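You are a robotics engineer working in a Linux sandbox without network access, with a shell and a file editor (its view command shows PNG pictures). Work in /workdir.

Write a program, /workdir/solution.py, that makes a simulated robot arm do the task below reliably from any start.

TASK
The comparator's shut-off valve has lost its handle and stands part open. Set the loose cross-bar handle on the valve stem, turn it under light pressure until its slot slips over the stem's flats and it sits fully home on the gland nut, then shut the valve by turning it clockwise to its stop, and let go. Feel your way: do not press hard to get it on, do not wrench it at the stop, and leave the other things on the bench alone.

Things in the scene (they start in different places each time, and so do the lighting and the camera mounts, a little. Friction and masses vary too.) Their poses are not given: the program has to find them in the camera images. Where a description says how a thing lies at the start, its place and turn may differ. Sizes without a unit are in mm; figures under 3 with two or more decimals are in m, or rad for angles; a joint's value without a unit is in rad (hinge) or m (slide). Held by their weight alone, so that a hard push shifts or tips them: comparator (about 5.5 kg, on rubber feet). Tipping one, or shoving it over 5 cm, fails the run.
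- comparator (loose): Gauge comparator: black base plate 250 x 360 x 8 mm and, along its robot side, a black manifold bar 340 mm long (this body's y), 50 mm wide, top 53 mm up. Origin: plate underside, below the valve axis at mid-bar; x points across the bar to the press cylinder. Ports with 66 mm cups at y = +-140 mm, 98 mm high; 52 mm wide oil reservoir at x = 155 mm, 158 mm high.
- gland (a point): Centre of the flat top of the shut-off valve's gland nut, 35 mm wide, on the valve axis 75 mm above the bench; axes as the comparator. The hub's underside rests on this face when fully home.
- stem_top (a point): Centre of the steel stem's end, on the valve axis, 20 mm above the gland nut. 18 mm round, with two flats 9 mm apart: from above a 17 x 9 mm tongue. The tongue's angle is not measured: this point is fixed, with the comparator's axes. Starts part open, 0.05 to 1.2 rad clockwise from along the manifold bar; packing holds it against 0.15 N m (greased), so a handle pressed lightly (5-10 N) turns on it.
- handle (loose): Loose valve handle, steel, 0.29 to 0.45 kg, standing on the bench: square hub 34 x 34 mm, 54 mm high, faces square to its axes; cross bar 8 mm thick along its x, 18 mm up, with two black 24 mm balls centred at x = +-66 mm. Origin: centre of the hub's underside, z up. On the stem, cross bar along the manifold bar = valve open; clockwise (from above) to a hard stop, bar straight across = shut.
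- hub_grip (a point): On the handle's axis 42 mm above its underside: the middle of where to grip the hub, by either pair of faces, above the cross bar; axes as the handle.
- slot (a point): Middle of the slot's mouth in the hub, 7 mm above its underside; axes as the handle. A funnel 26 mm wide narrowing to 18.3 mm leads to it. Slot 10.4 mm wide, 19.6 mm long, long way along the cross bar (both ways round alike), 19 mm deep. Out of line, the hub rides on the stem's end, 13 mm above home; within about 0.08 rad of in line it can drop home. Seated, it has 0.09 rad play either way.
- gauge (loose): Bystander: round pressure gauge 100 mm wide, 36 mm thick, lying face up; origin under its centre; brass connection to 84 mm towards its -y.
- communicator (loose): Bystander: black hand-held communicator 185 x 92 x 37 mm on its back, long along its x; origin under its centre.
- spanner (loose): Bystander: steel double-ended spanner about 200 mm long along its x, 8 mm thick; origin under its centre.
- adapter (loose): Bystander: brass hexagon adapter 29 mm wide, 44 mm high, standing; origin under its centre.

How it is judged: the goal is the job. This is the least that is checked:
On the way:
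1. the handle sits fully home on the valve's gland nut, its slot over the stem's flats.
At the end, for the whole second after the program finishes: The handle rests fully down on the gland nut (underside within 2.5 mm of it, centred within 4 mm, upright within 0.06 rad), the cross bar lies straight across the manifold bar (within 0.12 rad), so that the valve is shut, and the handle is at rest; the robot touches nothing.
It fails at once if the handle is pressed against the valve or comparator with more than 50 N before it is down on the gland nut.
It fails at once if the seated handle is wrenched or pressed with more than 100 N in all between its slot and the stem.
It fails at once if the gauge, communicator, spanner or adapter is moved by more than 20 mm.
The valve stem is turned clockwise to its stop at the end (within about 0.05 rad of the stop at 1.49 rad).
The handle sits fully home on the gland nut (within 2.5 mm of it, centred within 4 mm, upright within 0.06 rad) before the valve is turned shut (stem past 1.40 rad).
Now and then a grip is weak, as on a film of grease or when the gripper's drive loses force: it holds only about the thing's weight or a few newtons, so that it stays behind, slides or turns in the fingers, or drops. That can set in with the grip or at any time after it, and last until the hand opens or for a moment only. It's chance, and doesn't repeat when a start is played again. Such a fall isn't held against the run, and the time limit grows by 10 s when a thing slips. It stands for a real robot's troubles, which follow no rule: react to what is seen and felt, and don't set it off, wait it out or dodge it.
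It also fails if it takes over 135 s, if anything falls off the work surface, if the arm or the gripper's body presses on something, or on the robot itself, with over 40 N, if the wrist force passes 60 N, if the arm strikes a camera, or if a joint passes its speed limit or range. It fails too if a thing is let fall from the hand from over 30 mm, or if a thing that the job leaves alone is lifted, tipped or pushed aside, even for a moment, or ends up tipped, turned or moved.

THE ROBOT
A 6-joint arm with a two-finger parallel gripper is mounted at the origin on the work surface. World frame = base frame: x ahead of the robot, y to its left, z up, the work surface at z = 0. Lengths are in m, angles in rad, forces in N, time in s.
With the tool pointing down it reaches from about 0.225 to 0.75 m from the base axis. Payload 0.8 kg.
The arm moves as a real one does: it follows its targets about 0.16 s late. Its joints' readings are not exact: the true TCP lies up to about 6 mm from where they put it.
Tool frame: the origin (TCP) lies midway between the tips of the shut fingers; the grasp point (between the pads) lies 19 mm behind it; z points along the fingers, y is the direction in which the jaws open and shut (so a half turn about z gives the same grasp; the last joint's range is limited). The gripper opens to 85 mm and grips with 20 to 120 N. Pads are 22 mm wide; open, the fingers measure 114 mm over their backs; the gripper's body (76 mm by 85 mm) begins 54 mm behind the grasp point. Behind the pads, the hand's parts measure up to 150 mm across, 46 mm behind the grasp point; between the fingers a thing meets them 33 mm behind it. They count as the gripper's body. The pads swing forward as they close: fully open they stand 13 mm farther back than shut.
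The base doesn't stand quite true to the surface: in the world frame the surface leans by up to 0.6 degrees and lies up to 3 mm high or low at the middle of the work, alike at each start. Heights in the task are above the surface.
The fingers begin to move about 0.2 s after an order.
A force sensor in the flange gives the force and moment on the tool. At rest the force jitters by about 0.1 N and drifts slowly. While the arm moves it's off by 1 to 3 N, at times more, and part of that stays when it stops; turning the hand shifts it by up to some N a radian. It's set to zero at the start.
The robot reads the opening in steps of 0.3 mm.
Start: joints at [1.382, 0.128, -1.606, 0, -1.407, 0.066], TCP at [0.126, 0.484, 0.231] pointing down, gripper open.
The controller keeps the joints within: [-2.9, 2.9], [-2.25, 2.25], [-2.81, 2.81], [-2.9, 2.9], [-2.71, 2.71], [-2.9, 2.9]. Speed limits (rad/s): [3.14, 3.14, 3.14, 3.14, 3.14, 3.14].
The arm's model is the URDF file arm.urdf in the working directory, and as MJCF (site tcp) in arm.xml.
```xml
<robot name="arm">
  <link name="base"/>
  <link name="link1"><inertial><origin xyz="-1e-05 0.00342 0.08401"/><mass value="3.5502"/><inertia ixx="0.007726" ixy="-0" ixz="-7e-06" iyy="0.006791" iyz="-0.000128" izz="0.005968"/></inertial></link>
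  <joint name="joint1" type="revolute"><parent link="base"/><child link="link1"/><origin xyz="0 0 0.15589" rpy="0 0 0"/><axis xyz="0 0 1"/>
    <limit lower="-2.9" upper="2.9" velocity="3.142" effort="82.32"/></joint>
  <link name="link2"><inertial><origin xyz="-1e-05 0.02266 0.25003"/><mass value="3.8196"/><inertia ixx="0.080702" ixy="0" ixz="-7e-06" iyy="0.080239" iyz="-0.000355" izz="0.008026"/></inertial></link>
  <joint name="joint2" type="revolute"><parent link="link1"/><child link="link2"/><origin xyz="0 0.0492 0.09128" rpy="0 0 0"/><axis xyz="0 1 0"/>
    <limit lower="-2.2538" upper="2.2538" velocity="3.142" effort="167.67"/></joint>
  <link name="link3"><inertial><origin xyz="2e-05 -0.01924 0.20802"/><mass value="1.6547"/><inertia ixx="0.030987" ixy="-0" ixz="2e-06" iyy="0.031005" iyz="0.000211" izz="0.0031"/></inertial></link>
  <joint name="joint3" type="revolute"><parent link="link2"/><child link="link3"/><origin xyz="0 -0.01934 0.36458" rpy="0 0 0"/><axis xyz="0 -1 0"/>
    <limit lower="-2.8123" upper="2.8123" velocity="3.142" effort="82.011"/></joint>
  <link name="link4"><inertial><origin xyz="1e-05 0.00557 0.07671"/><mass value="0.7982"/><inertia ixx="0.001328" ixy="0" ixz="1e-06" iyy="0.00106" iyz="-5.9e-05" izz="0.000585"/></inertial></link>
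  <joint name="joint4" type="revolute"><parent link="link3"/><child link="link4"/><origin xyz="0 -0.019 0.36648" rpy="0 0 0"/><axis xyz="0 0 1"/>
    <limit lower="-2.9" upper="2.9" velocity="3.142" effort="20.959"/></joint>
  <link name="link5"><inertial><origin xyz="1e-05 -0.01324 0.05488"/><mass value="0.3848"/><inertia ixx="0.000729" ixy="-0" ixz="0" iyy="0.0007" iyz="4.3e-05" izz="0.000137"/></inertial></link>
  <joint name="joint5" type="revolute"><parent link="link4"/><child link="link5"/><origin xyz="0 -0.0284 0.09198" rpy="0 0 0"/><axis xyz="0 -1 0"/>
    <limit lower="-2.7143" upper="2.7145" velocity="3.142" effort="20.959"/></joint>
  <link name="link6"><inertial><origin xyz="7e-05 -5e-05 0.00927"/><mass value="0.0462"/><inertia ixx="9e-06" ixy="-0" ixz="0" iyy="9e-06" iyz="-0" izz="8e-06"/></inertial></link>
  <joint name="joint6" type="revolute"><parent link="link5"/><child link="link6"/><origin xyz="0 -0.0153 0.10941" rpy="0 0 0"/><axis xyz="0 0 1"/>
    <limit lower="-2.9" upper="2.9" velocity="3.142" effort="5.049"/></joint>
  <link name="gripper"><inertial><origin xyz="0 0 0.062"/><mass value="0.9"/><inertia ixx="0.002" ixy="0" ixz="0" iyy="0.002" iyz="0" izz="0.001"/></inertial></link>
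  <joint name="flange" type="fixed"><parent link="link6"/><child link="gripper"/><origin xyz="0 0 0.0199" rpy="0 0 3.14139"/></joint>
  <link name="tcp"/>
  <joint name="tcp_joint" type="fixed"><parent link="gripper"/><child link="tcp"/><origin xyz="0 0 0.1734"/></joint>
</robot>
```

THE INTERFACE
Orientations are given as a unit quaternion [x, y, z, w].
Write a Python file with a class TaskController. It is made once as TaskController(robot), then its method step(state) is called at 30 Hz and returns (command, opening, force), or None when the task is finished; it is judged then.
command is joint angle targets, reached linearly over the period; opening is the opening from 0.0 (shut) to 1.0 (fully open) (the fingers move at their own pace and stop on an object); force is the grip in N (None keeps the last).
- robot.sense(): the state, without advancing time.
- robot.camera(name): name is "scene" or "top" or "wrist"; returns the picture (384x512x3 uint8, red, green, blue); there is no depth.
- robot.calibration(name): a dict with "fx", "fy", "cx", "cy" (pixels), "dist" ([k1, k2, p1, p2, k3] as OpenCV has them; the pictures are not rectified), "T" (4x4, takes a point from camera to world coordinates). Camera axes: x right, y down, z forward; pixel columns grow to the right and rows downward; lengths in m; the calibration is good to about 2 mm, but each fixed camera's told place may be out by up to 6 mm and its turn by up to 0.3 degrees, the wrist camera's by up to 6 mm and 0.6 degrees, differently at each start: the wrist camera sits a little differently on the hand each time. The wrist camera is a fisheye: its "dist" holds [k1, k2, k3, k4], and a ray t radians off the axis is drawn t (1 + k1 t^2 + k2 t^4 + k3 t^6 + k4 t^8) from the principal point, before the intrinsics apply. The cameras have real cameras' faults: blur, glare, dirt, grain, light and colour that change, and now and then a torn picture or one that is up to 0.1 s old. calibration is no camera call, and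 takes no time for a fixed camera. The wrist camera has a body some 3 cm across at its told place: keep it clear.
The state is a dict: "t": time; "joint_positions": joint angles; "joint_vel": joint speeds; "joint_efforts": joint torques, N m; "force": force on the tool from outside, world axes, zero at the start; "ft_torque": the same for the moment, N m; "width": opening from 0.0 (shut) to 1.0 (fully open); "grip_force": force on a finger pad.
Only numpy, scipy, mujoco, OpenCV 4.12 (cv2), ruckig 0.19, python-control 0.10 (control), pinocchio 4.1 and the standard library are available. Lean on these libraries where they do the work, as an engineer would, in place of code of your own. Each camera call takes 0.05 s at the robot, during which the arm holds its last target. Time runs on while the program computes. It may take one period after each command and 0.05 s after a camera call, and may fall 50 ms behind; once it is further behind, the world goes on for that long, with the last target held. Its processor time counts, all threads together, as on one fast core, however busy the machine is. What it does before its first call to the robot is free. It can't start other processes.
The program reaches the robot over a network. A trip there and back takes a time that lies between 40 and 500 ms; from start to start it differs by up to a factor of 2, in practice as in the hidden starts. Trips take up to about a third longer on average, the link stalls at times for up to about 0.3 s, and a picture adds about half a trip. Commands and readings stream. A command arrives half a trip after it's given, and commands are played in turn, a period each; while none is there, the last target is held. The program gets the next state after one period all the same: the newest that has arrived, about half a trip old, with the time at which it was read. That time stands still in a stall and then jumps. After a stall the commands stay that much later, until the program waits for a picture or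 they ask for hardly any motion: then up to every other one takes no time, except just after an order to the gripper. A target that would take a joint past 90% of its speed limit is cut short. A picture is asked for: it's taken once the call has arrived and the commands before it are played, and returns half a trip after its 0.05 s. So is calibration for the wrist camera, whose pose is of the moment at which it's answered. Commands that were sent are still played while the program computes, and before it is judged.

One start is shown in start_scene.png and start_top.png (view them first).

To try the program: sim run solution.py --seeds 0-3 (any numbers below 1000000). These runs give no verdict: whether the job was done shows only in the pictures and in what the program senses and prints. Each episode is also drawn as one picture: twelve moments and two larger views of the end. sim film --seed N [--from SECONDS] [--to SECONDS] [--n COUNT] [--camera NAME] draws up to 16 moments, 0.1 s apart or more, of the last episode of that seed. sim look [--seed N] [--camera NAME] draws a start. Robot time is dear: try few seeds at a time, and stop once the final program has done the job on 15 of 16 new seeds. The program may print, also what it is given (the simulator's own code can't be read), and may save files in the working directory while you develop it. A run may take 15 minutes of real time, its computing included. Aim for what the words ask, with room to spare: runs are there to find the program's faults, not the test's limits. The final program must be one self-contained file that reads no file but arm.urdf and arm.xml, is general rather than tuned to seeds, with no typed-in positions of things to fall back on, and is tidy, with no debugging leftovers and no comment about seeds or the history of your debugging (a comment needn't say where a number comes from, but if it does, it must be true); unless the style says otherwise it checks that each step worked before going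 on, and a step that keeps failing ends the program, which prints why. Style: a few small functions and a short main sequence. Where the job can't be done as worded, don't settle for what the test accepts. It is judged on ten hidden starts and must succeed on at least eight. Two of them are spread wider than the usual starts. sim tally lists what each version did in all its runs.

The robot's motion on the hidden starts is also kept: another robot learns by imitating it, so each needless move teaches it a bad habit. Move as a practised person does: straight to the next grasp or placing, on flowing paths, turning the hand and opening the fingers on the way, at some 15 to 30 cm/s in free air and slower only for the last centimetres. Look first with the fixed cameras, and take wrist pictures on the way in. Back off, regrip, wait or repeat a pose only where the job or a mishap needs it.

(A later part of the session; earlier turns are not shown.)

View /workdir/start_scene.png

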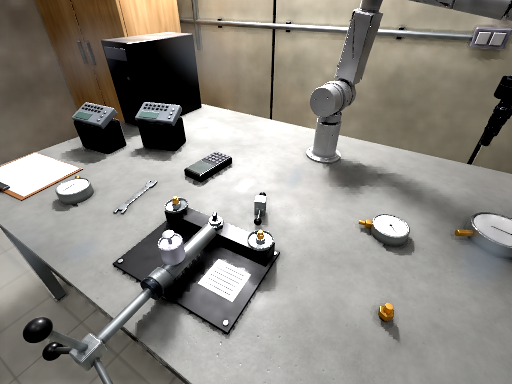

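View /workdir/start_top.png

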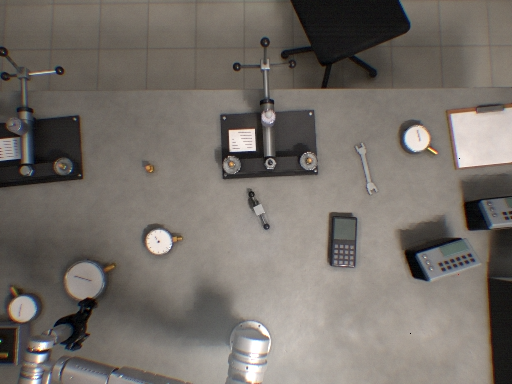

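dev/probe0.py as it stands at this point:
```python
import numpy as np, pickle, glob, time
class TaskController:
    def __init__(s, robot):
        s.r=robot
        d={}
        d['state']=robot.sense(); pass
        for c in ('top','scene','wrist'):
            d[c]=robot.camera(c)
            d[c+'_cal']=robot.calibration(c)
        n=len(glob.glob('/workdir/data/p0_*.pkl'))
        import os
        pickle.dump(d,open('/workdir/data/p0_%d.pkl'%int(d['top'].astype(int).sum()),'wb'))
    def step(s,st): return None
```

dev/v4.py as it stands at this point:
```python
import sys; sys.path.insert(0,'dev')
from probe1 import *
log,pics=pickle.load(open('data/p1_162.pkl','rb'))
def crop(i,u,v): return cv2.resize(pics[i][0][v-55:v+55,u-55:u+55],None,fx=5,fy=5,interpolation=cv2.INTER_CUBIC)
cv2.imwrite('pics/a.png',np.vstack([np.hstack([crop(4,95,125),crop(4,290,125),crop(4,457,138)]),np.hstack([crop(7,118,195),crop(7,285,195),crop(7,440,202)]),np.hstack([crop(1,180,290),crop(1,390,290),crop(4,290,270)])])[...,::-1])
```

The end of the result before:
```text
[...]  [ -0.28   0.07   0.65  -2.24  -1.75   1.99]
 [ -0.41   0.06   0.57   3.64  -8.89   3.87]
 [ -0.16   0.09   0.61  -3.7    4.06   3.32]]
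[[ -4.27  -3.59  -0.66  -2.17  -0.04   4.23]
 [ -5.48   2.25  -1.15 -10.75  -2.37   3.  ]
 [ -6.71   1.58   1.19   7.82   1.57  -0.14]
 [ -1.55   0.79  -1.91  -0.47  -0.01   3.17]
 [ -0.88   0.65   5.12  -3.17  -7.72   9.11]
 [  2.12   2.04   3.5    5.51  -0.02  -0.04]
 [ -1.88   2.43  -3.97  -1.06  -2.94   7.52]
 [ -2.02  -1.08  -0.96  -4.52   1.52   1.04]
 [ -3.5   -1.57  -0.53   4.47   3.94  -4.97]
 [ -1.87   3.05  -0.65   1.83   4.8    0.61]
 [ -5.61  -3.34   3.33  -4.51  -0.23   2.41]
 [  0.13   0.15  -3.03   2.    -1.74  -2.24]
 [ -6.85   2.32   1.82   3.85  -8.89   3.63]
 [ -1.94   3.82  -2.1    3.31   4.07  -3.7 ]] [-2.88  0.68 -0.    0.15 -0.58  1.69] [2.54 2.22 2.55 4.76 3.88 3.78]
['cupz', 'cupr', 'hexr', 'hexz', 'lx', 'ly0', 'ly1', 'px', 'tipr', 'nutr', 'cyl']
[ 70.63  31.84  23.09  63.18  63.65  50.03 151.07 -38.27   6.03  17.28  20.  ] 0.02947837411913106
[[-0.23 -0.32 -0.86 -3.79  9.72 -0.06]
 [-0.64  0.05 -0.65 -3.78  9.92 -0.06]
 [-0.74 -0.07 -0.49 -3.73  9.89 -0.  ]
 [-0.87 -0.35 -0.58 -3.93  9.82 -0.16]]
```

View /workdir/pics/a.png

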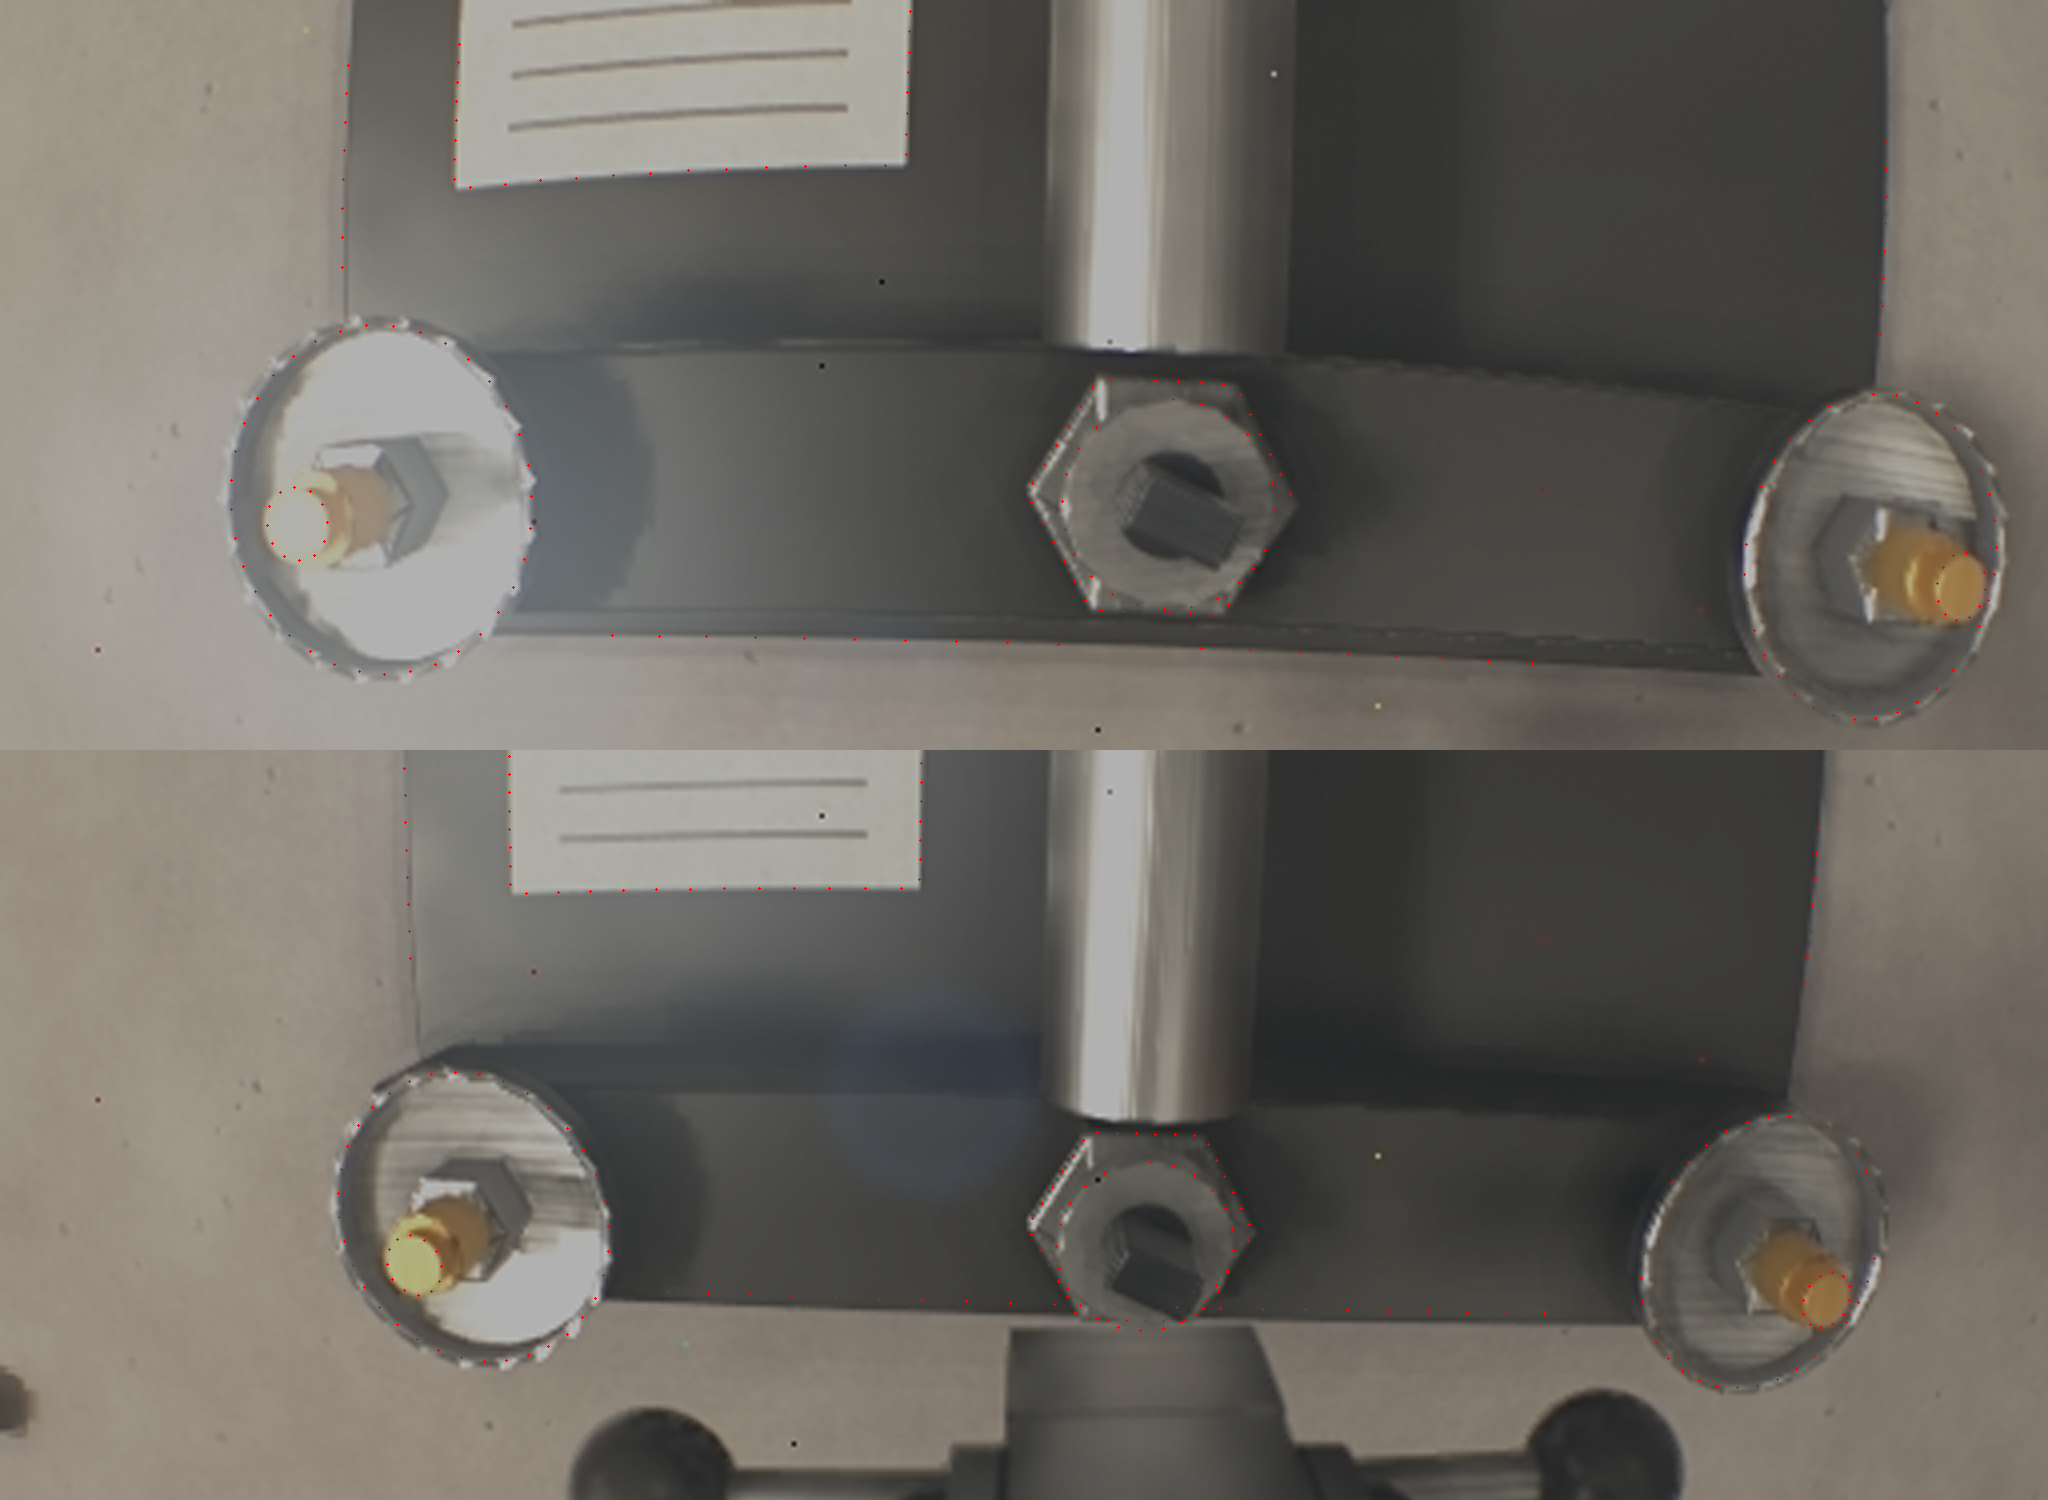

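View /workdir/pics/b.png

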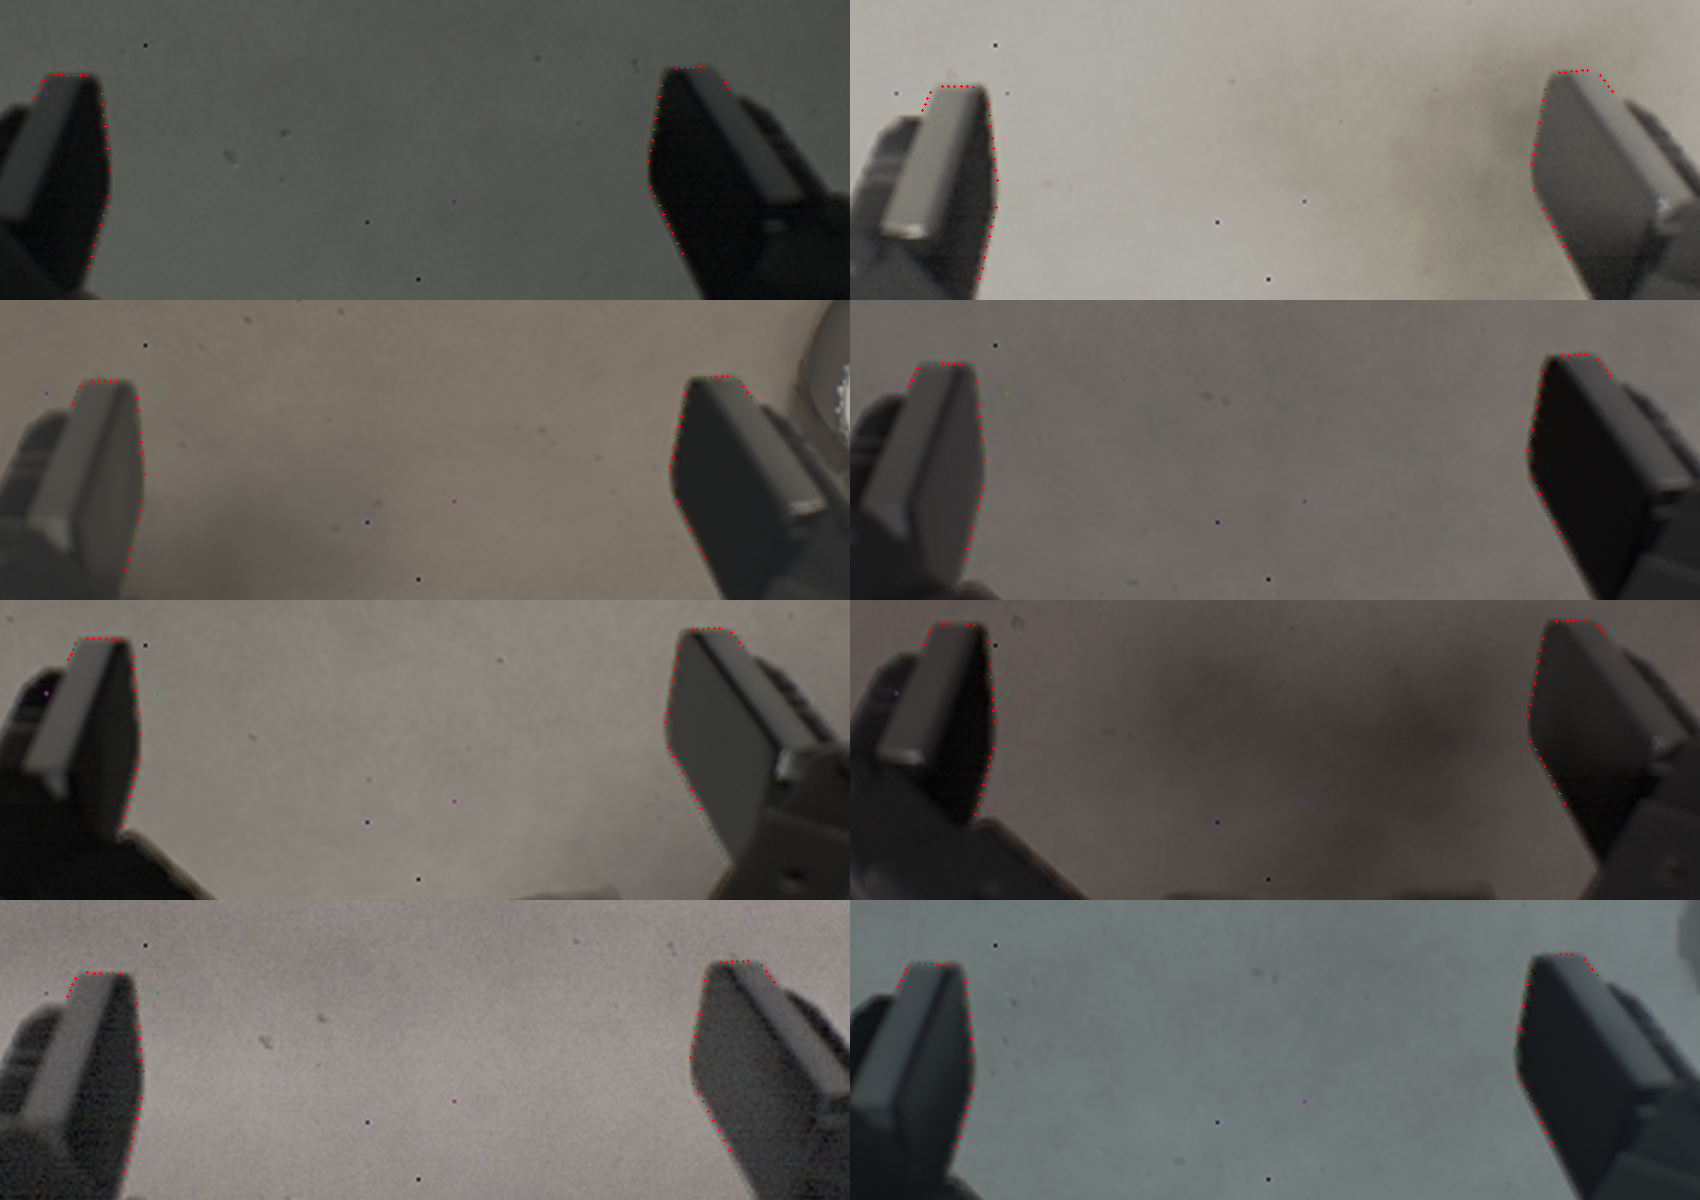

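```bash
cd /workdir; cat > solution.py <<'E'
"""Fit the loose cross-bar handle on the comparator's valve stem and shut the valve.

Frames have z up. The hand's y is its jaw direction, the handle's y its cross bar and the
valve's y the manifold bar, so all three share one yaw when the handle is held at "open".
"""
from collections import deque

import cv2
import mujoco
import numpy as np
from scipy.optimize import differential_evolution, least_squares
from scipy.spatial.transform import Rotation

cv2.setNumThreads(1)

DT = 1 / 30
GLAND_HEIGHT = 0.075
RIDE = 0.013          # hub's height above home while it rides on the stem's end
SHUT = 1.58           # handle's clockwise turn at the stop: the stem's 1.49 plus the slot's play
GRIP_HEIGHT = 0.024   # TCP above the hub's underside: fingertips just over the cross bar
HUB_OPENING = 0.034 / 0.085
GRIP_FORCE = 30
LEVER = 0.19          # from the force sensor to the slot
UP = np.array([0, 0, 1.0, 0, 0])


class Mishap(Exception):
    """A step did not work."""


# ---------------------------------------------------------------- geometry

def frame(position=(0, 0, 0), yaw=0.0, pitch=0.0):
    T = np.eye(4)
    T[:3, :3] = Rotation.from_euler("ZY", [yaw, pitch]).as_matrix()
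    T[:3, 3] = position
    return T


def apply(T, points):
    return points @ T[:3, :3].T + T[:3, 3]


def moved(T, delta):
    """T shifted by delta[:3] and turned about its own origin by the rotation vector delta[3:]."""
    T = T.copy()
    T[:3, 3] += delta[:3]
    T[:3, :3] = Rotation.from_rotvec(delta[3:]).as_matrix() @ T[:3, :3]
    return T


def yaw_of(T, near=0.0, period=2 * np.pi):
    yaw = np.arctan2(-T[0, 1], T[1, 1])
    return near + (yaw - near + period / 2) % period - period / 2


class Arm:
    """Kinematics of the hand frame: at the TCP, x towards the wrist camera, z towards the flange."""

    def __init__(self):
        self.model = mujoco.MjModel.from_xml_path("arm.xml")
        self.data = mujoco.MjData(self.model)

    def forward(self, q):
        self.data.qpos[:] = q
        mujoco.mj_kinematics(self.model, self.data)
        T = np.eye(4)
        T[:3, :3] = self.data.site_xmat[0].reshape(3, 3) * [1, -1, -1]
        T[:3, 3] = self.data.site_xpos[0]
        return T

    def inverse(self, goal, q):
        jacobian = np.zeros((6, 6))
        for _ in range(3):
            T = self.forward(q)
            mujoco.mj_comPos(self.model, self.data)
            mujoco.mj_jacSite(self.model, self.data, jacobian[:3], jacobian[3:], 0)
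            turn = Rotation.from_matrix(goal[:3, :3] @ T[:3, :3].T).as_rotvec()
            q = q + np.linalg.solve(jacobian, np.r_[goal[:3, 3] - T[:3, 3], turn])
        return q


class View:
    """A picture with the camera that took it."""

    def __init__(self, image, calibration, T=None):
        self.gray = image.astype(np.float32).mean(2)
        self.cal = calibration
        self.T = calibration["T"] if T is None else T

    def project(self, points):
        p, c = (points - self.T[:3, 3]) @ self.T[:3, :3], self.cal
        r = np.hypot(p[..., 0], p[..., 1]) + 1e-9
        fisheye = len(c["dist"]) == 4
        t = np.arctan2(r, p[..., 2]) if fisheye else r / np.maximum(p[..., 2], 1e-3)
        scale = t * (1 + c["dist"][0] * t**2 + c["dist"][1] * t**4) / r
        return p[..., :2] * scale[..., None] * [c["fx"], c["fy"]] + [c["cx"], c["cy"]]


def blur(image, sigma):
    return cv2.GaussianBlur(image, (0, 0), sigma)


def sample(image, pixels):
    return cv2.remap(image, pixels.astype(np.float32), None, cv2.INTER_LINEAR,
                     borderMode=cv2.BORDER_REPLICATE)


# ---------------------------------------------------------------- rough search on a plan of the bench

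CELL = 0.004
GRID = np.stack(np.meshgrid(np.arange(0.1, 1.05, CELL), np.arange(-0.7, 0.7, CELL), indexing="ij"), -1)
IN_REACH = abs(np.linalg.norm(GRID, axis=-1) - 0.5) < 0.28


def plan(view, height):
    """Log brightness of the plane at this height, seen from straight above."""
    points = np.dstack([GRID, np.full(GRID.shape[:2], height)])
    return sample(np.log(blur(view.gray, 0.7) + 12), view.project(points))


def shifted(image, offset):
    warp = np.array([[1, 0, offset[1] / CELL], [0, 1, offset[0] / CELL]])
    return cv2.warpAffine(image, warp, image.shape[::-1], borderMode=cv2.BORDER_REPLICATE)


def outside_plate(cells, valve):
    """Signed distance from the comparator's base plate."""
    x, y = np.moveaxis((cells - valve[:2, 3]) @ valve[:2, :2], -1, 0)
    return np.maximum(abs(x - 0.087) - 0.125, abs(y) - 0.18)


def best_place(score_at, yaws, height):
    """The frame within reach where the maps score_at(yaw) peak, and that score."""
    scores = np.array([score_at(yaw) * IN_REACH for yaw in yaws])
    k, i, j = np.unravel_index(scores.argmax(), scores.shape)
    return frame([*GRID[i, j], height], yaws[k]), scores.max()


def find_valve(views):
    """Match the base plate's outline, dark inside and light outside."""
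    image = 0
    for view in views:
        p = plan(view, 0.008)
        p -= blur(p, 25)
        image += np.clip(p / p[IN_REACH].std(), -2, 2) / len(views)
    patch = (np.moveaxis(np.indices((151, 151)), 0, -1) - 75) * CELL

    def score_at(yaw):
        d = outside_plate(patch, frame(yaw=yaw))
        kernel = np.sign(d) * (abs(d) < 0.025)
        return cv2.filter2D(image, -1, (kernel / abs(kernel).sum()).astype(np.float32))

    return best_place(score_at, np.arange(-1.0, 1.01, 0.05), GLAND_HEIGHT)


def find_handle(views, valve):
    """Look for two round dark spots 132 mm apart."""
    spots = 0
    for view in views:
        p = blur(plan(view, 0.018), 1.2)
        ring = np.sort([shifted(p, 0.022 * frame(yaw=k * np.pi / 6)[:2, 0]) for k in range(12)], 0)
        dark = np.maximum(ring[1:4].mean(0) - p, 0) * (outside_plate(GRID, valve) > 0)
        dark = np.minimum(dark / (np.percentile(dark[IN_REACH], 99.9) + 1e-6), 1.5)
        spots += blur(cv2.dilate(dark, np.ones((3, 3))), 1) / len(views)

    def score_at(yaw):
        ball = 0.066 * frame(yaw=yaw)[:2, 1]
        return np.sqrt(shifted(spots, ball) * shifted(spots, -ball))

    return best_place(score_at, np.arange(0, np.pi, 0.06), 0.0)


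# ---------------------------------------------------------------- edge models, in mm
# A model gives the edges seen from `eye` as rows of: point, tangent, side that is brighter (or 0).

def line(a, b, brighter=(0, 0, 0), n=8):
    along = np.subtract(b, a) / np.linalg.norm(np.subtract(b, a))
    return np.hstack([np.linspace(a, b, 2 * n + 1)[1::2], np.tile(np.r_[along, brighter], (n, 1))])


def circle(centre, radius, n, axis=(0, 0, 1), dark=False):
    u, v = np.linalg.svd([axis])[2][1:]
    a = np.linspace(0, 2 * np.pi, n, endpoint=False)[:, None]
    out = np.cos(a) * u + np.sin(a) * v
    return np.hstack([centre + radius * out, np.cos(a) * v - np.sin(a) * u, dark * out])


def pad_edges(eye):
    """Outline of the fully open finger pads, in the hand frame."""
    edges = []
    for s in (1, -1):
        edges += [line((10, s * 44, 14), (10, s * 50, 14), (1, 0, 0), 8),
                  line((8, s * 42.7, 14), (-8, s * 42.7, 14), (0, -s, 0)),
                  line((-10, s * 42.7, 16), (-10, s * 42.7, 36), (0, -s, 0)),
                  line((10, s * 51, 15), (10, s * 51, 22), (0, s, 0), 4)]
    return np.vstack(edges)


def valve_edges(eye):
    """Gland nut, valve body, ports, label and base plate, about the centre of the nut's top."""
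    hexagon = [(23.1 * np.sin(a), 23.1 * np.cos(a), -11.8) for a in np.arange(7) * np.pi / 3]
    edges = [line(a, b, n=6) for a, b in zip(hexagon, hexagon[1:])]
    edges += [circle((0, 0, 0), 17.3, 24),
              line((63.6, 50, -67), (63.6, 151, -67), (1, 0, 0), 12),
              line((63.6, 50, -67), (85, 50, -67), (0, 1, 0), 5),
              line((63.6, 151, -67), (85, 151, -67), (0, -1, 0), 5)]
    for s in (1, -1):
        edges += [circle((0, s * 140, -4.4), 31.9, 36), circle((0, s * 140, 23), 6, 12),
                  line((45, s * 180, -67), (90, s * 180, -67), (0, s, 0)),
                  line((-38.3, s * 10, -67), (-38.3, s * 120, -67), (-1, 0, 0), 10)]
    return np.vstack(edges)


def handle_edges(eye):
    """Balls, cross bar and the visible edges of the hub, about the centre of its underside."""
    edges = []
    for s in (1, -1):
        ball = np.array([0, s * 66, 18])
        side = np.cross([0, 1, 0], eye - ball)
        side *= 4 / np.linalg.norm(side)
        edges.append(circle(ball, 12, 32, eye - ball, dark=True))
        edges += [line(ball * [1, 0.5, 1] + d, ball * [1, 0.8, 1] + d, n=3) for d in (side, -side)]
    middle, half = np.array([0, 0, 27.0]), np.diag([17, 17, 27.0])
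    for k in range(3):
        for a in (half[k - 1], -half[k - 1]):
            for b in (half[k - 2], -half[k - 2]):
                if any((eye - middle - face) @ face > 0 for face in (a, b)):
                    edges.append(line(middle + a + b - half[k], middle + a + b + half[k], n=6))
    return np.vstack(edges)


# ---------------------------------------------------------------- fitting a model to a wrist picture

def outline(view, model, T):
    """Model points in m, their pixels, the edge normals there and the expected sign of contrast."""
    edges = model(1000 * apply(np.linalg.inv(T), view.T[:3, 3])) / 1000
    points = edges[:, :3]
    pixels, ahead, brighter = (view.project(apply(T, points + d)) for d in (0, edges[:, 3:6], edges[:, 6:]))
    normals = (ahead - pixels) @ [[0, 1], [-1, 0]]
    normals /= np.linalg.norm(normals, axis=1, keepdims=True) + 1e-9
    return points, pixels, normals, np.sign(((brighter - pixels) * normals).sum(1))


def contrast(image, pixels, across, sign):
    step = sample(image, pixels + across) - sample(image, pixels - across)
    return np.where(sign == 0, abs(step), sign * step)


def search_pose(view, model, T, span):
    """Global search over x, y, z and yaw, each within +-span of T."""
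    points, _, normals, sign = outline(view, model, T)
    image, points = blur(view.gray, 2), points @ T[:3, :3].T

    def cost(d):
        turns = Rotation.from_rotvec(-d[3][:, None] * [0, 0, 1]).as_matrix()
        pixels = view.project(points @ turns + (T[:3, 3] + d[:3].T)[:, None])
        return -np.tanh(contrast(image, pixels, 2.5 * normals, sign) / 25).mean(1)

    d = differential_evolution(cost, [(-s, s) for s in span], popsize=25, maxiter=35, tol=0, seed=0,
                               polish=False, vectorized=True, updating="deferred").x
    return moved(T, np.r_[d[:3], 0, 0, d[3]])


def fit(view, model, guess, span, tilt=0.01):
    """The model's pose near a guess, and the share of its edge points that lie on picture edges."""
    start = search_pose(view, model, guess, span)
    image, delta = blur(view.gray, 0.7), np.zeros(6)
    for reach in (4, 2.5, 1.5):
        points, pixels, normals, sign = outline(view, model, moved(start, delta))
        offsets = np.arange(-reach, reach + 0.01, 0.125)
        strength = contrast(image, pixels + offsets[:, None, None] * normals, 0.8 * normals, sign)
        offset = offsets[strength.argmax(0)]
        weight = np.clip((strength.max(0) - 2) / 8, 0, 1) * (abs(offset) < reach)
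        found = pixels + offset[:, None] * normals

        def residuals(d):
            miss = ((view.project(apply(moved(start, d), points)) - found) * normals).sum(1)
            return np.r_[weight * miss, np.repeat(d[3:5] / tilt / 5, 25)]

        delta = least_squares(residuals, delta, loss="cauchy", f_scale=0.6, max_nfev=8,
                              x_scale=[0.001] * 3 + [0.01] * 3).x
    return moved(start, delta), np.mean((weight > 0.3) & (abs(offset) < 1))


# ---------------------------------------------------------------- the robot

class TaskController:
    """Runs the job as a generator that yields once per control period.

    `pose` (x, y, z, yaw, pitch) is the target for the point `hub` of the hand: where the
    underside of the handle is, or will be, when it is held.
    """

    def __init__(self, robot):
        self.arm = Arm()
        self.robot = robot
        self.state = robot.sense()
        self.q = self.state["joint_positions"]
        self.hub = np.array([0, 0, -GRIP_HEIGHT])
        self.pose = self.actual()
        self.opening = 1.0
        self.readings = deque(maxlen=12)
        self.zero = np.zeros(4)
        self.job = self.run()

    def step(self, state):
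        self.state = state
        (mx, my, mz), fz = state["ft_torque"], state["force"][2]
        self.readings.append([-my / LEVER, mx / LEVER, fz, mz])
        try:
            next(self.job)
        except StopIteration:
            return None
        hand = frame(self.pose[:3], *self.pose[3:]) @ frame(-self.hub)
        self.q = self.arm.inverse(hand, self.q)
        return self.q, self.opening, GRIP_FORCE

    # ---- sensing

    def hand(self):
        return self.arm.forward(self.state["joint_positions"])

    def actual(self):
        hand, q = self.hand(), self.state["joint_positions"]
        return np.r_[apply(hand, self.hub), yaw_of(hand, q[0] - q[5]), 0]

    def tare(self):
        self.zero = np.mean(self.readings, 0)

    def load(self):
        """Force x, y, z at the slot and moment about z. The side forces come from the moments, which drift less."""
        return np.mean(list(self.readings)[-3:], 0) - self.zero

    def wrist_view(self):
        image = self.robot.camera("wrist")
        self.state = self.robot.sense()
        return View(image, self.lens, self.hand() @ self.mount)

    def see(self, name, model, guess, span, view=None, tilt=0.01):
        """Fit a model in a wrist picture, taking another if the fit is poor."""
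        for _ in range(3):
            T, quality = fit(view or self.wrist_view(), model, guess, span, tilt)
            if quality > 0.45:
                return T
            view = None
        raise Mishap(f"cannot make out the {name}")

    def calibrate_wrist(self):
        """Correct the told camera mount by where the finger pads appear."""
        self.lens = self.robot.calibration("wrist")
        hand = self.hand()
        self.mount = np.linalg.inv(hand) @ self.lens["T"]
        pads = self.see("finger pads", pad_edges, hand, [0.011, 0.01, 0.01, 0.015], tilt=0.003)
        self.mount = np.linalg.inv(pads) @ self.lens["T"]

    def survey(self):
        views = [View(self.robot.camera(name), self.robot.calibration(name)) for name in ("top", "scene")]
        valve, _ = find_valve(views)
        handle, _ = find_handle(views, valve)
        return valve, handle

    # ---- moving

    def wait(self, seconds):
        for _ in range(round(seconds / DT)):
            yield

    def glide(self, *waypoints, speed=0.25):
        """Minimum-jerk legs, each begun before the last is over so that corners are rounded."""
        start = self.pose.copy()
        legs = np.diff([start, *waypoints], axis=0)
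        length, turn = np.linalg.norm(legs[:, :3], axis=1), abs(legs[:, 3:]).max(1)
        spans = 0.35 + np.maximum(length / speed, turn / 1.2)
        overlaps = 0.55 * np.minimum(spans[:-1], spans[1:])
        begins = np.r_[0, np.cumsum(spans[:-1] - overlaps)]
        for t in np.arange(DT, begins[-1] + spans[-1] + DT, DT):
            u = np.clip((t - begins) / spans, 0, 1)
            self.pose = start + (u**3 * (10 - 15 * u + 6 * u**2)) @ legs
            yield

    def feel(self, sink, turn=0.0, wind=0.2):
        """One period in contact: give way sideways, bear down and turn clockwise at `turn` rad/s.

        The target leads the measured pose by at most `sink` in height and `wind` in yaw. As the
        arm is a spring, that bounds force and torque however late the readings come.
        """
        actual = self.actual()
        self.pose[:2] += np.clip(0.00015 * self.load()[:2], -0.002, 0.002) * DT
        self.pose[2] += np.clip(actual[2] - sink - self.pose[2], -2.5 * sink * DT, 0.01 * DT)
        self.pose[3] -= np.clip(self.pose[3] - actual[3] + wind, 0, turn * DT)
        yield

    # ---- steps of the job

    def pick(self, handle):
        yaw = yaw_of(handle, np.arctan2(handle[1, 3], handle[0, 3]) + 0.4, np.pi)
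        self.opening = 0.8
        yield from self.glide(np.r_[handle[:3, 3], yaw, 0] + 0.085 * UP)
        yield from self.wait(0.2)
        handle = self.see("handle", handle_edges, handle, [0.025, 0.025, 0.012, 0.2])
        grasp = np.r_[handle[:3, 3], yaw_of(handle, yaw, np.pi), 0]
        yield from self.glide(grasp + 0.035 * UP, grasp, speed=0.15)
        self.opening = 0.0
        for _ in self.wait(2.5):
            yield
            if self.state["grip_force"] > 10:
                break

    def carry(self, valve):
        post = np.r_[apply(valve, np.array([-0.07, -0.005, 0.045])), yaw_of(valve) + 0.1, 0]
        yield from self.glide(self.pose + 0.06 * UP, post)
        yield from self.wait(0.3)
        view = self.wrist_view()
        hand = self.hand()
        held = self.see("held handle", handle_edges, hand @ frame(self.hub), [0.008, 0.005, 0.012, 0.03], view, 0.05)
        valve = self.see("valve", valve_edges, valve, [0.022, 0.022, 0.012, 0.08], view)
        hub = apply(np.linalg.inv(hand), held[:3, 3])
        self.pose[:3] += hand[:3, :3] @ (hub - self.hub)
        self.hub = hub
        above = np.r_[valve[:3, 3], yaw_of(valve) + 0.1, 0]
        self.tare()
        yield from self.glide(above + 0.035 * UP, above + (RIDE + 0.004) * UP, speed=0.15)
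        return valve

    def seat(self, valve):
        for _ in self.wait(8):
            yield from self.feel(0.0012)
            if self.load()[2] > 4:
                break
        for _ in self.wait(30):
            height, push = self.actual()[2] - valve[2, 3], self.load()[2]
            if height < 0.003 and push > 5:
                return
            if height < RIDE - 0.003:
                yield from self.feel(0.002 if height > 0.003 else 0.001)
            elif push > 3 and yaw_of(valve) - self.pose[3] < 1.4:
                yield from self.feel(0.0007, 0.25)
            else:
                yield from self.feel(0.001)
        raise Mishap("not seated")

    def shut(self, valve):
        for _ in self.wait(20):
            left = self.pose[3] - yaw_of(valve) + SHUT
            if self.load()[3] > 0.35:
                return
            yield from self.feel(0.0003, np.clip(1.5 * (left - 0.03), 0.04, 0.5), 0.4)

    def run(self):
        self.calibrate_wrist()
        valve, handle = self.survey()
        yield from self.pick(handle)
        valve = yield from self.carry(valve)
        yield from self.seat(valve)
        yield from self.shut(valve)
        self.pose[3] = self.actual()[3]
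        self.opening = 0.8
        yield from self.wait(0.6)
        yield from self.glide(self.pose + 0.06 * UP)
        yield from self.wait(0.2)
        self.see("handle", handle_edges, valve @ frame(yaw=-SHUT), [0.005, 0.005, 0.015, 0.2])
E
cat > dev/hook.py <<'E'

# ======== development logging
import pickle as _p, time as _t, os as _os
_LOG=dict(steps=[],fits=[],views=[])
_fit=fit
def fit(view,model,guess,*a,**k):
    T,q=_fit(view,model,guess,*a,**k)
    _LOG['fits'].append((model.__name__,view.gray.astype(np.uint8),view.cal,view.T,guess,T,q,a,k,_C.state))
    print('%.1f'%_C.state['t'],model.__name__,'q %.2f'%q,np.round(T[:3,3]*1e3,1),np.round(Rotation.from_matrix(T[:3,:3]).as_euler('ZYX'),3),'d',np.round((T-guess)[:3,3]*1e3,1))
    return T,q
_vi=View.__init__
def _v(s,im,cal,T=None):
    _vi(s,im,cal,T); _LOG['views'].append((im,cal,s.T))
View.__init__=_v
_TC=TaskController
class TaskController(_TC):
    def step(s,st):
        global _C; _C=s
        try: r=_TC.step(s,st)
        except Exception as e:
            import traceback; traceback.print_exc(); print(repr(e)); r=None
        g=s.job; names=[]
        while g is not None and hasattr(g,'gi_code'): names.append(g.gi_code.co_name); g=g.gi_yieldfrom
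        _LOG['steps'].append(('/'.join(names[1:]),s.pose.copy(),s.actual(),s.load(),st,s.hub.copy()))
        if r is None:
            n='/workdir/data/r_%d.pkl'%len([f for f in _os.listdir('/workdir/data') if f.startswith('r_')])
            n='/workdir/data/r_%d.pkl'%(_LOG['views'][0][0].astype(int).sum()%100000)
            _p.dump(_LOG,open(n,'wb')); print(n,'hub',np.round(s.hub*1e3,1))
        return r
E
cat > dev/go.sh <<'E'
cd /workdir; cat solution.py dev/hook.py $2 > dev/dbg.py; sim run dev/dbg.py --seeds $1
E
cat > dev/plot.py <<'E'
import sys,pickle,numpy as np,matplotlib; matplotlib.use('Agg'); import matplotlib.pyplot as plt
n=len(sys.argv)-1; fig,A=plt.subplots(6,n,figsize=(max(14,8*n),14),squeeze=False,sharex='col')
for c,f in enumerate(sys.argv[1:]):
    L=pickle.load(open('data/r_%s.pkl'%f,'rb')); S=L['steps']; a=A[:,c]
    V=[x for x in L['fits'] if x[0]=='valve_edges'][-1][5]; y0=np.arctan2(V[1,0],V[0,0])
    i0=max(0,[i for i,s in enumerate(S) if 'seat' in s[0]][0]-30); S=S[i0:]
    t=np.array([s[4]['t'] for s in S]); P=np.array([s[1] for s in S]); X=np.array([s[2] for s in S]); F=np.array([s[3] for s in S])
    a[0].plot(t,(P[:,2]-V[2,3])*1e3,t,(X[:,2]-V[2,3])*1e3); a[0].set_ylim(-4,20); a[0].set_title(f)
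    a[1].plot(t,(P[:,:2]-V[:2,3])*1e3,t,(X[:,:2]-V[:2,3])*1e3); a[1].set_ylim(-4,4)
    a[2].plot(t,y0-P[:,3],t,y0-X[:,3]); a[3].plot(t,F[:,:3]); a[4].plot(t,F[:,3]); a[5].plot(t,[s[4]['width']*85 for s in S],t,[s[4]['grip_force'] for s in S]); a[5].set_ylim(10,50)
    for i in range(1,len(S)):
        if S[i][0].split('/')[:2]!=S[i-1][0].split('/')[:2]:
            for x in a: x.axvline(t[i],c='k',lw=.5)
    for x in a: x.grid()
plt.tight_layout(); plt.savefig('pics/a.png',dpi=85)
E
bash dev/go.sh 2-3
```

```text
seed 2: ran (11.57 s, 0.48 s of it while the program computed)
  peaks (forces smoothed over 0.04 s; joint_speed as a share of its limit): {'wrist_N': 6.64, 'joint_speed': 0.28}
  printed:
    Traceback (most recent call last):
      File "/workdir/dev/dbg.py", line 481, in step
        try: r=_TC.step(s,st)
               ~~~~~~~~^^^^^^
      File "/workdir/dev/dbg.py", line 312, in step
        next(self.job)
        ~~~~^^^^^^^^^^
      File "/workdir/dev/dbg.py", line 454, in run
        valve = yield from self.carry(valve)
                ^^^^^^^^^^^^^^^^^^^^^^^^^^^^
      File "/workdir/dev/dbg.py", line 416, in carry
        held = self.see("held handle", handle_edges, hand @ frame(self.hub), [0.008, 0.005, 0.012, 0.03], view, 0.05)
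      File "/workdir/dev/dbg.py", line 347, in see
        raise Mishap(f"cannot make out the {name}")
    program.Mishap: cannot make out the held handle
    0.7 pad_edges q 1.00 [125.9 478.3 230.9] [1.307 0.    0.   ] d [-0.  -5.6 -0.2]
    5.2 handle_edges q 0.74 [532.8  88.8   2.8] [ 0.037 -0.01  -0.006] d [-3.2 -7.2  2.8]
    8.8 handle_edges q 0.14 [590.1  -3.4 110.8] [-0.134 -0.018 -0.03 ] d [ 4.  -4.8 -9.1]
    9.5 handle_edges q 0.12 [589.2  -3.3 112.9] [-0.163  0.016 -0.024] d [ 3.  -4.7 -7. ]
    10.1 handle_edges q 0.15 [589.6  -3.7 110. ] [-0.134 -0.014 -0.028] d [  3.5  -5.1 -10. ]
    Mishap('cannot make out the held handle')
    /workdir/data/r_55240.pkl hub [  0.   0. -24.]
seed 3: ran (12.92 s, 0.44 s of it while the program computed)
  peaks (forces smoothed over 0.04 s; joint_speed as a share of its limit): {'wrist_N': 5.87, 'joint_speed': 0.53}
  printed:
    Traceback (most recent call last):
      File "/workdir/dev/dbg.py", line 481, in step
        try: r=_TC.step(s,st)
               ~~~~~~~~^^^^^^
      File "/workdir/dev/dbg.py", line 312, in step
        next(self.job)
        ~~~~^^^^^^^^^^
      File "/workdir/dev/dbg.py", line 454, in run
        valve = yield from self.carry(valve)
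                ^^^^^^^^^^^^^^^^^^^^^^^^^^^^
      File "/workdir/dev/dbg.py", line 416, in carry
        held = self.see("held handle", handle_edges, hand @ frame(self.hub), [0.008, 0.005, 0.012, 0.03], view, 0.05)
      File "/workdir/dev/dbg.py", line 347, in see
        raise Mishap(f"cannot make out the {name}")
    program.Mishap: cannot make out the held handle
    0.8 pad_edges q 1.00 [126.5 483.4 233.8] [1.318 0.    0.   ] d [ 0.5 -0.5  2.8]
    5.6 handle_edges q 0.74 [442.3  79.2   1.9] [ 2.423  0.008 -0.008] d [ 2.3 -0.8  1.9]
    9.9 handle_edges q 0.08 [591.2 -28.  109.9] [ 0.144  0.018 -0.006] d [ -3.   -3.8 -10.3]
    10.6 handle_edges q 0.04 [602.5 -26.4 128. ] [ 0.15  -0.003 -0.001] d [ 8.4 -2.2  7.8]
    11.3 handle_edges q 0.05 [602.5 -26.4 128. ] [ 0.148 -0.004 -0.   ] d [ 8.4 -2.1  7.9]
    Mishap('cannot make out the held handle')
    /workdir/data/r_55486.pkl hub [  0.   0. -24.]
seed 2 drawn, picture: /workdir/pics/film_17_2.png
seed 3 drawn, picture: /workdir/pics/film_17_3.png
2 run
```

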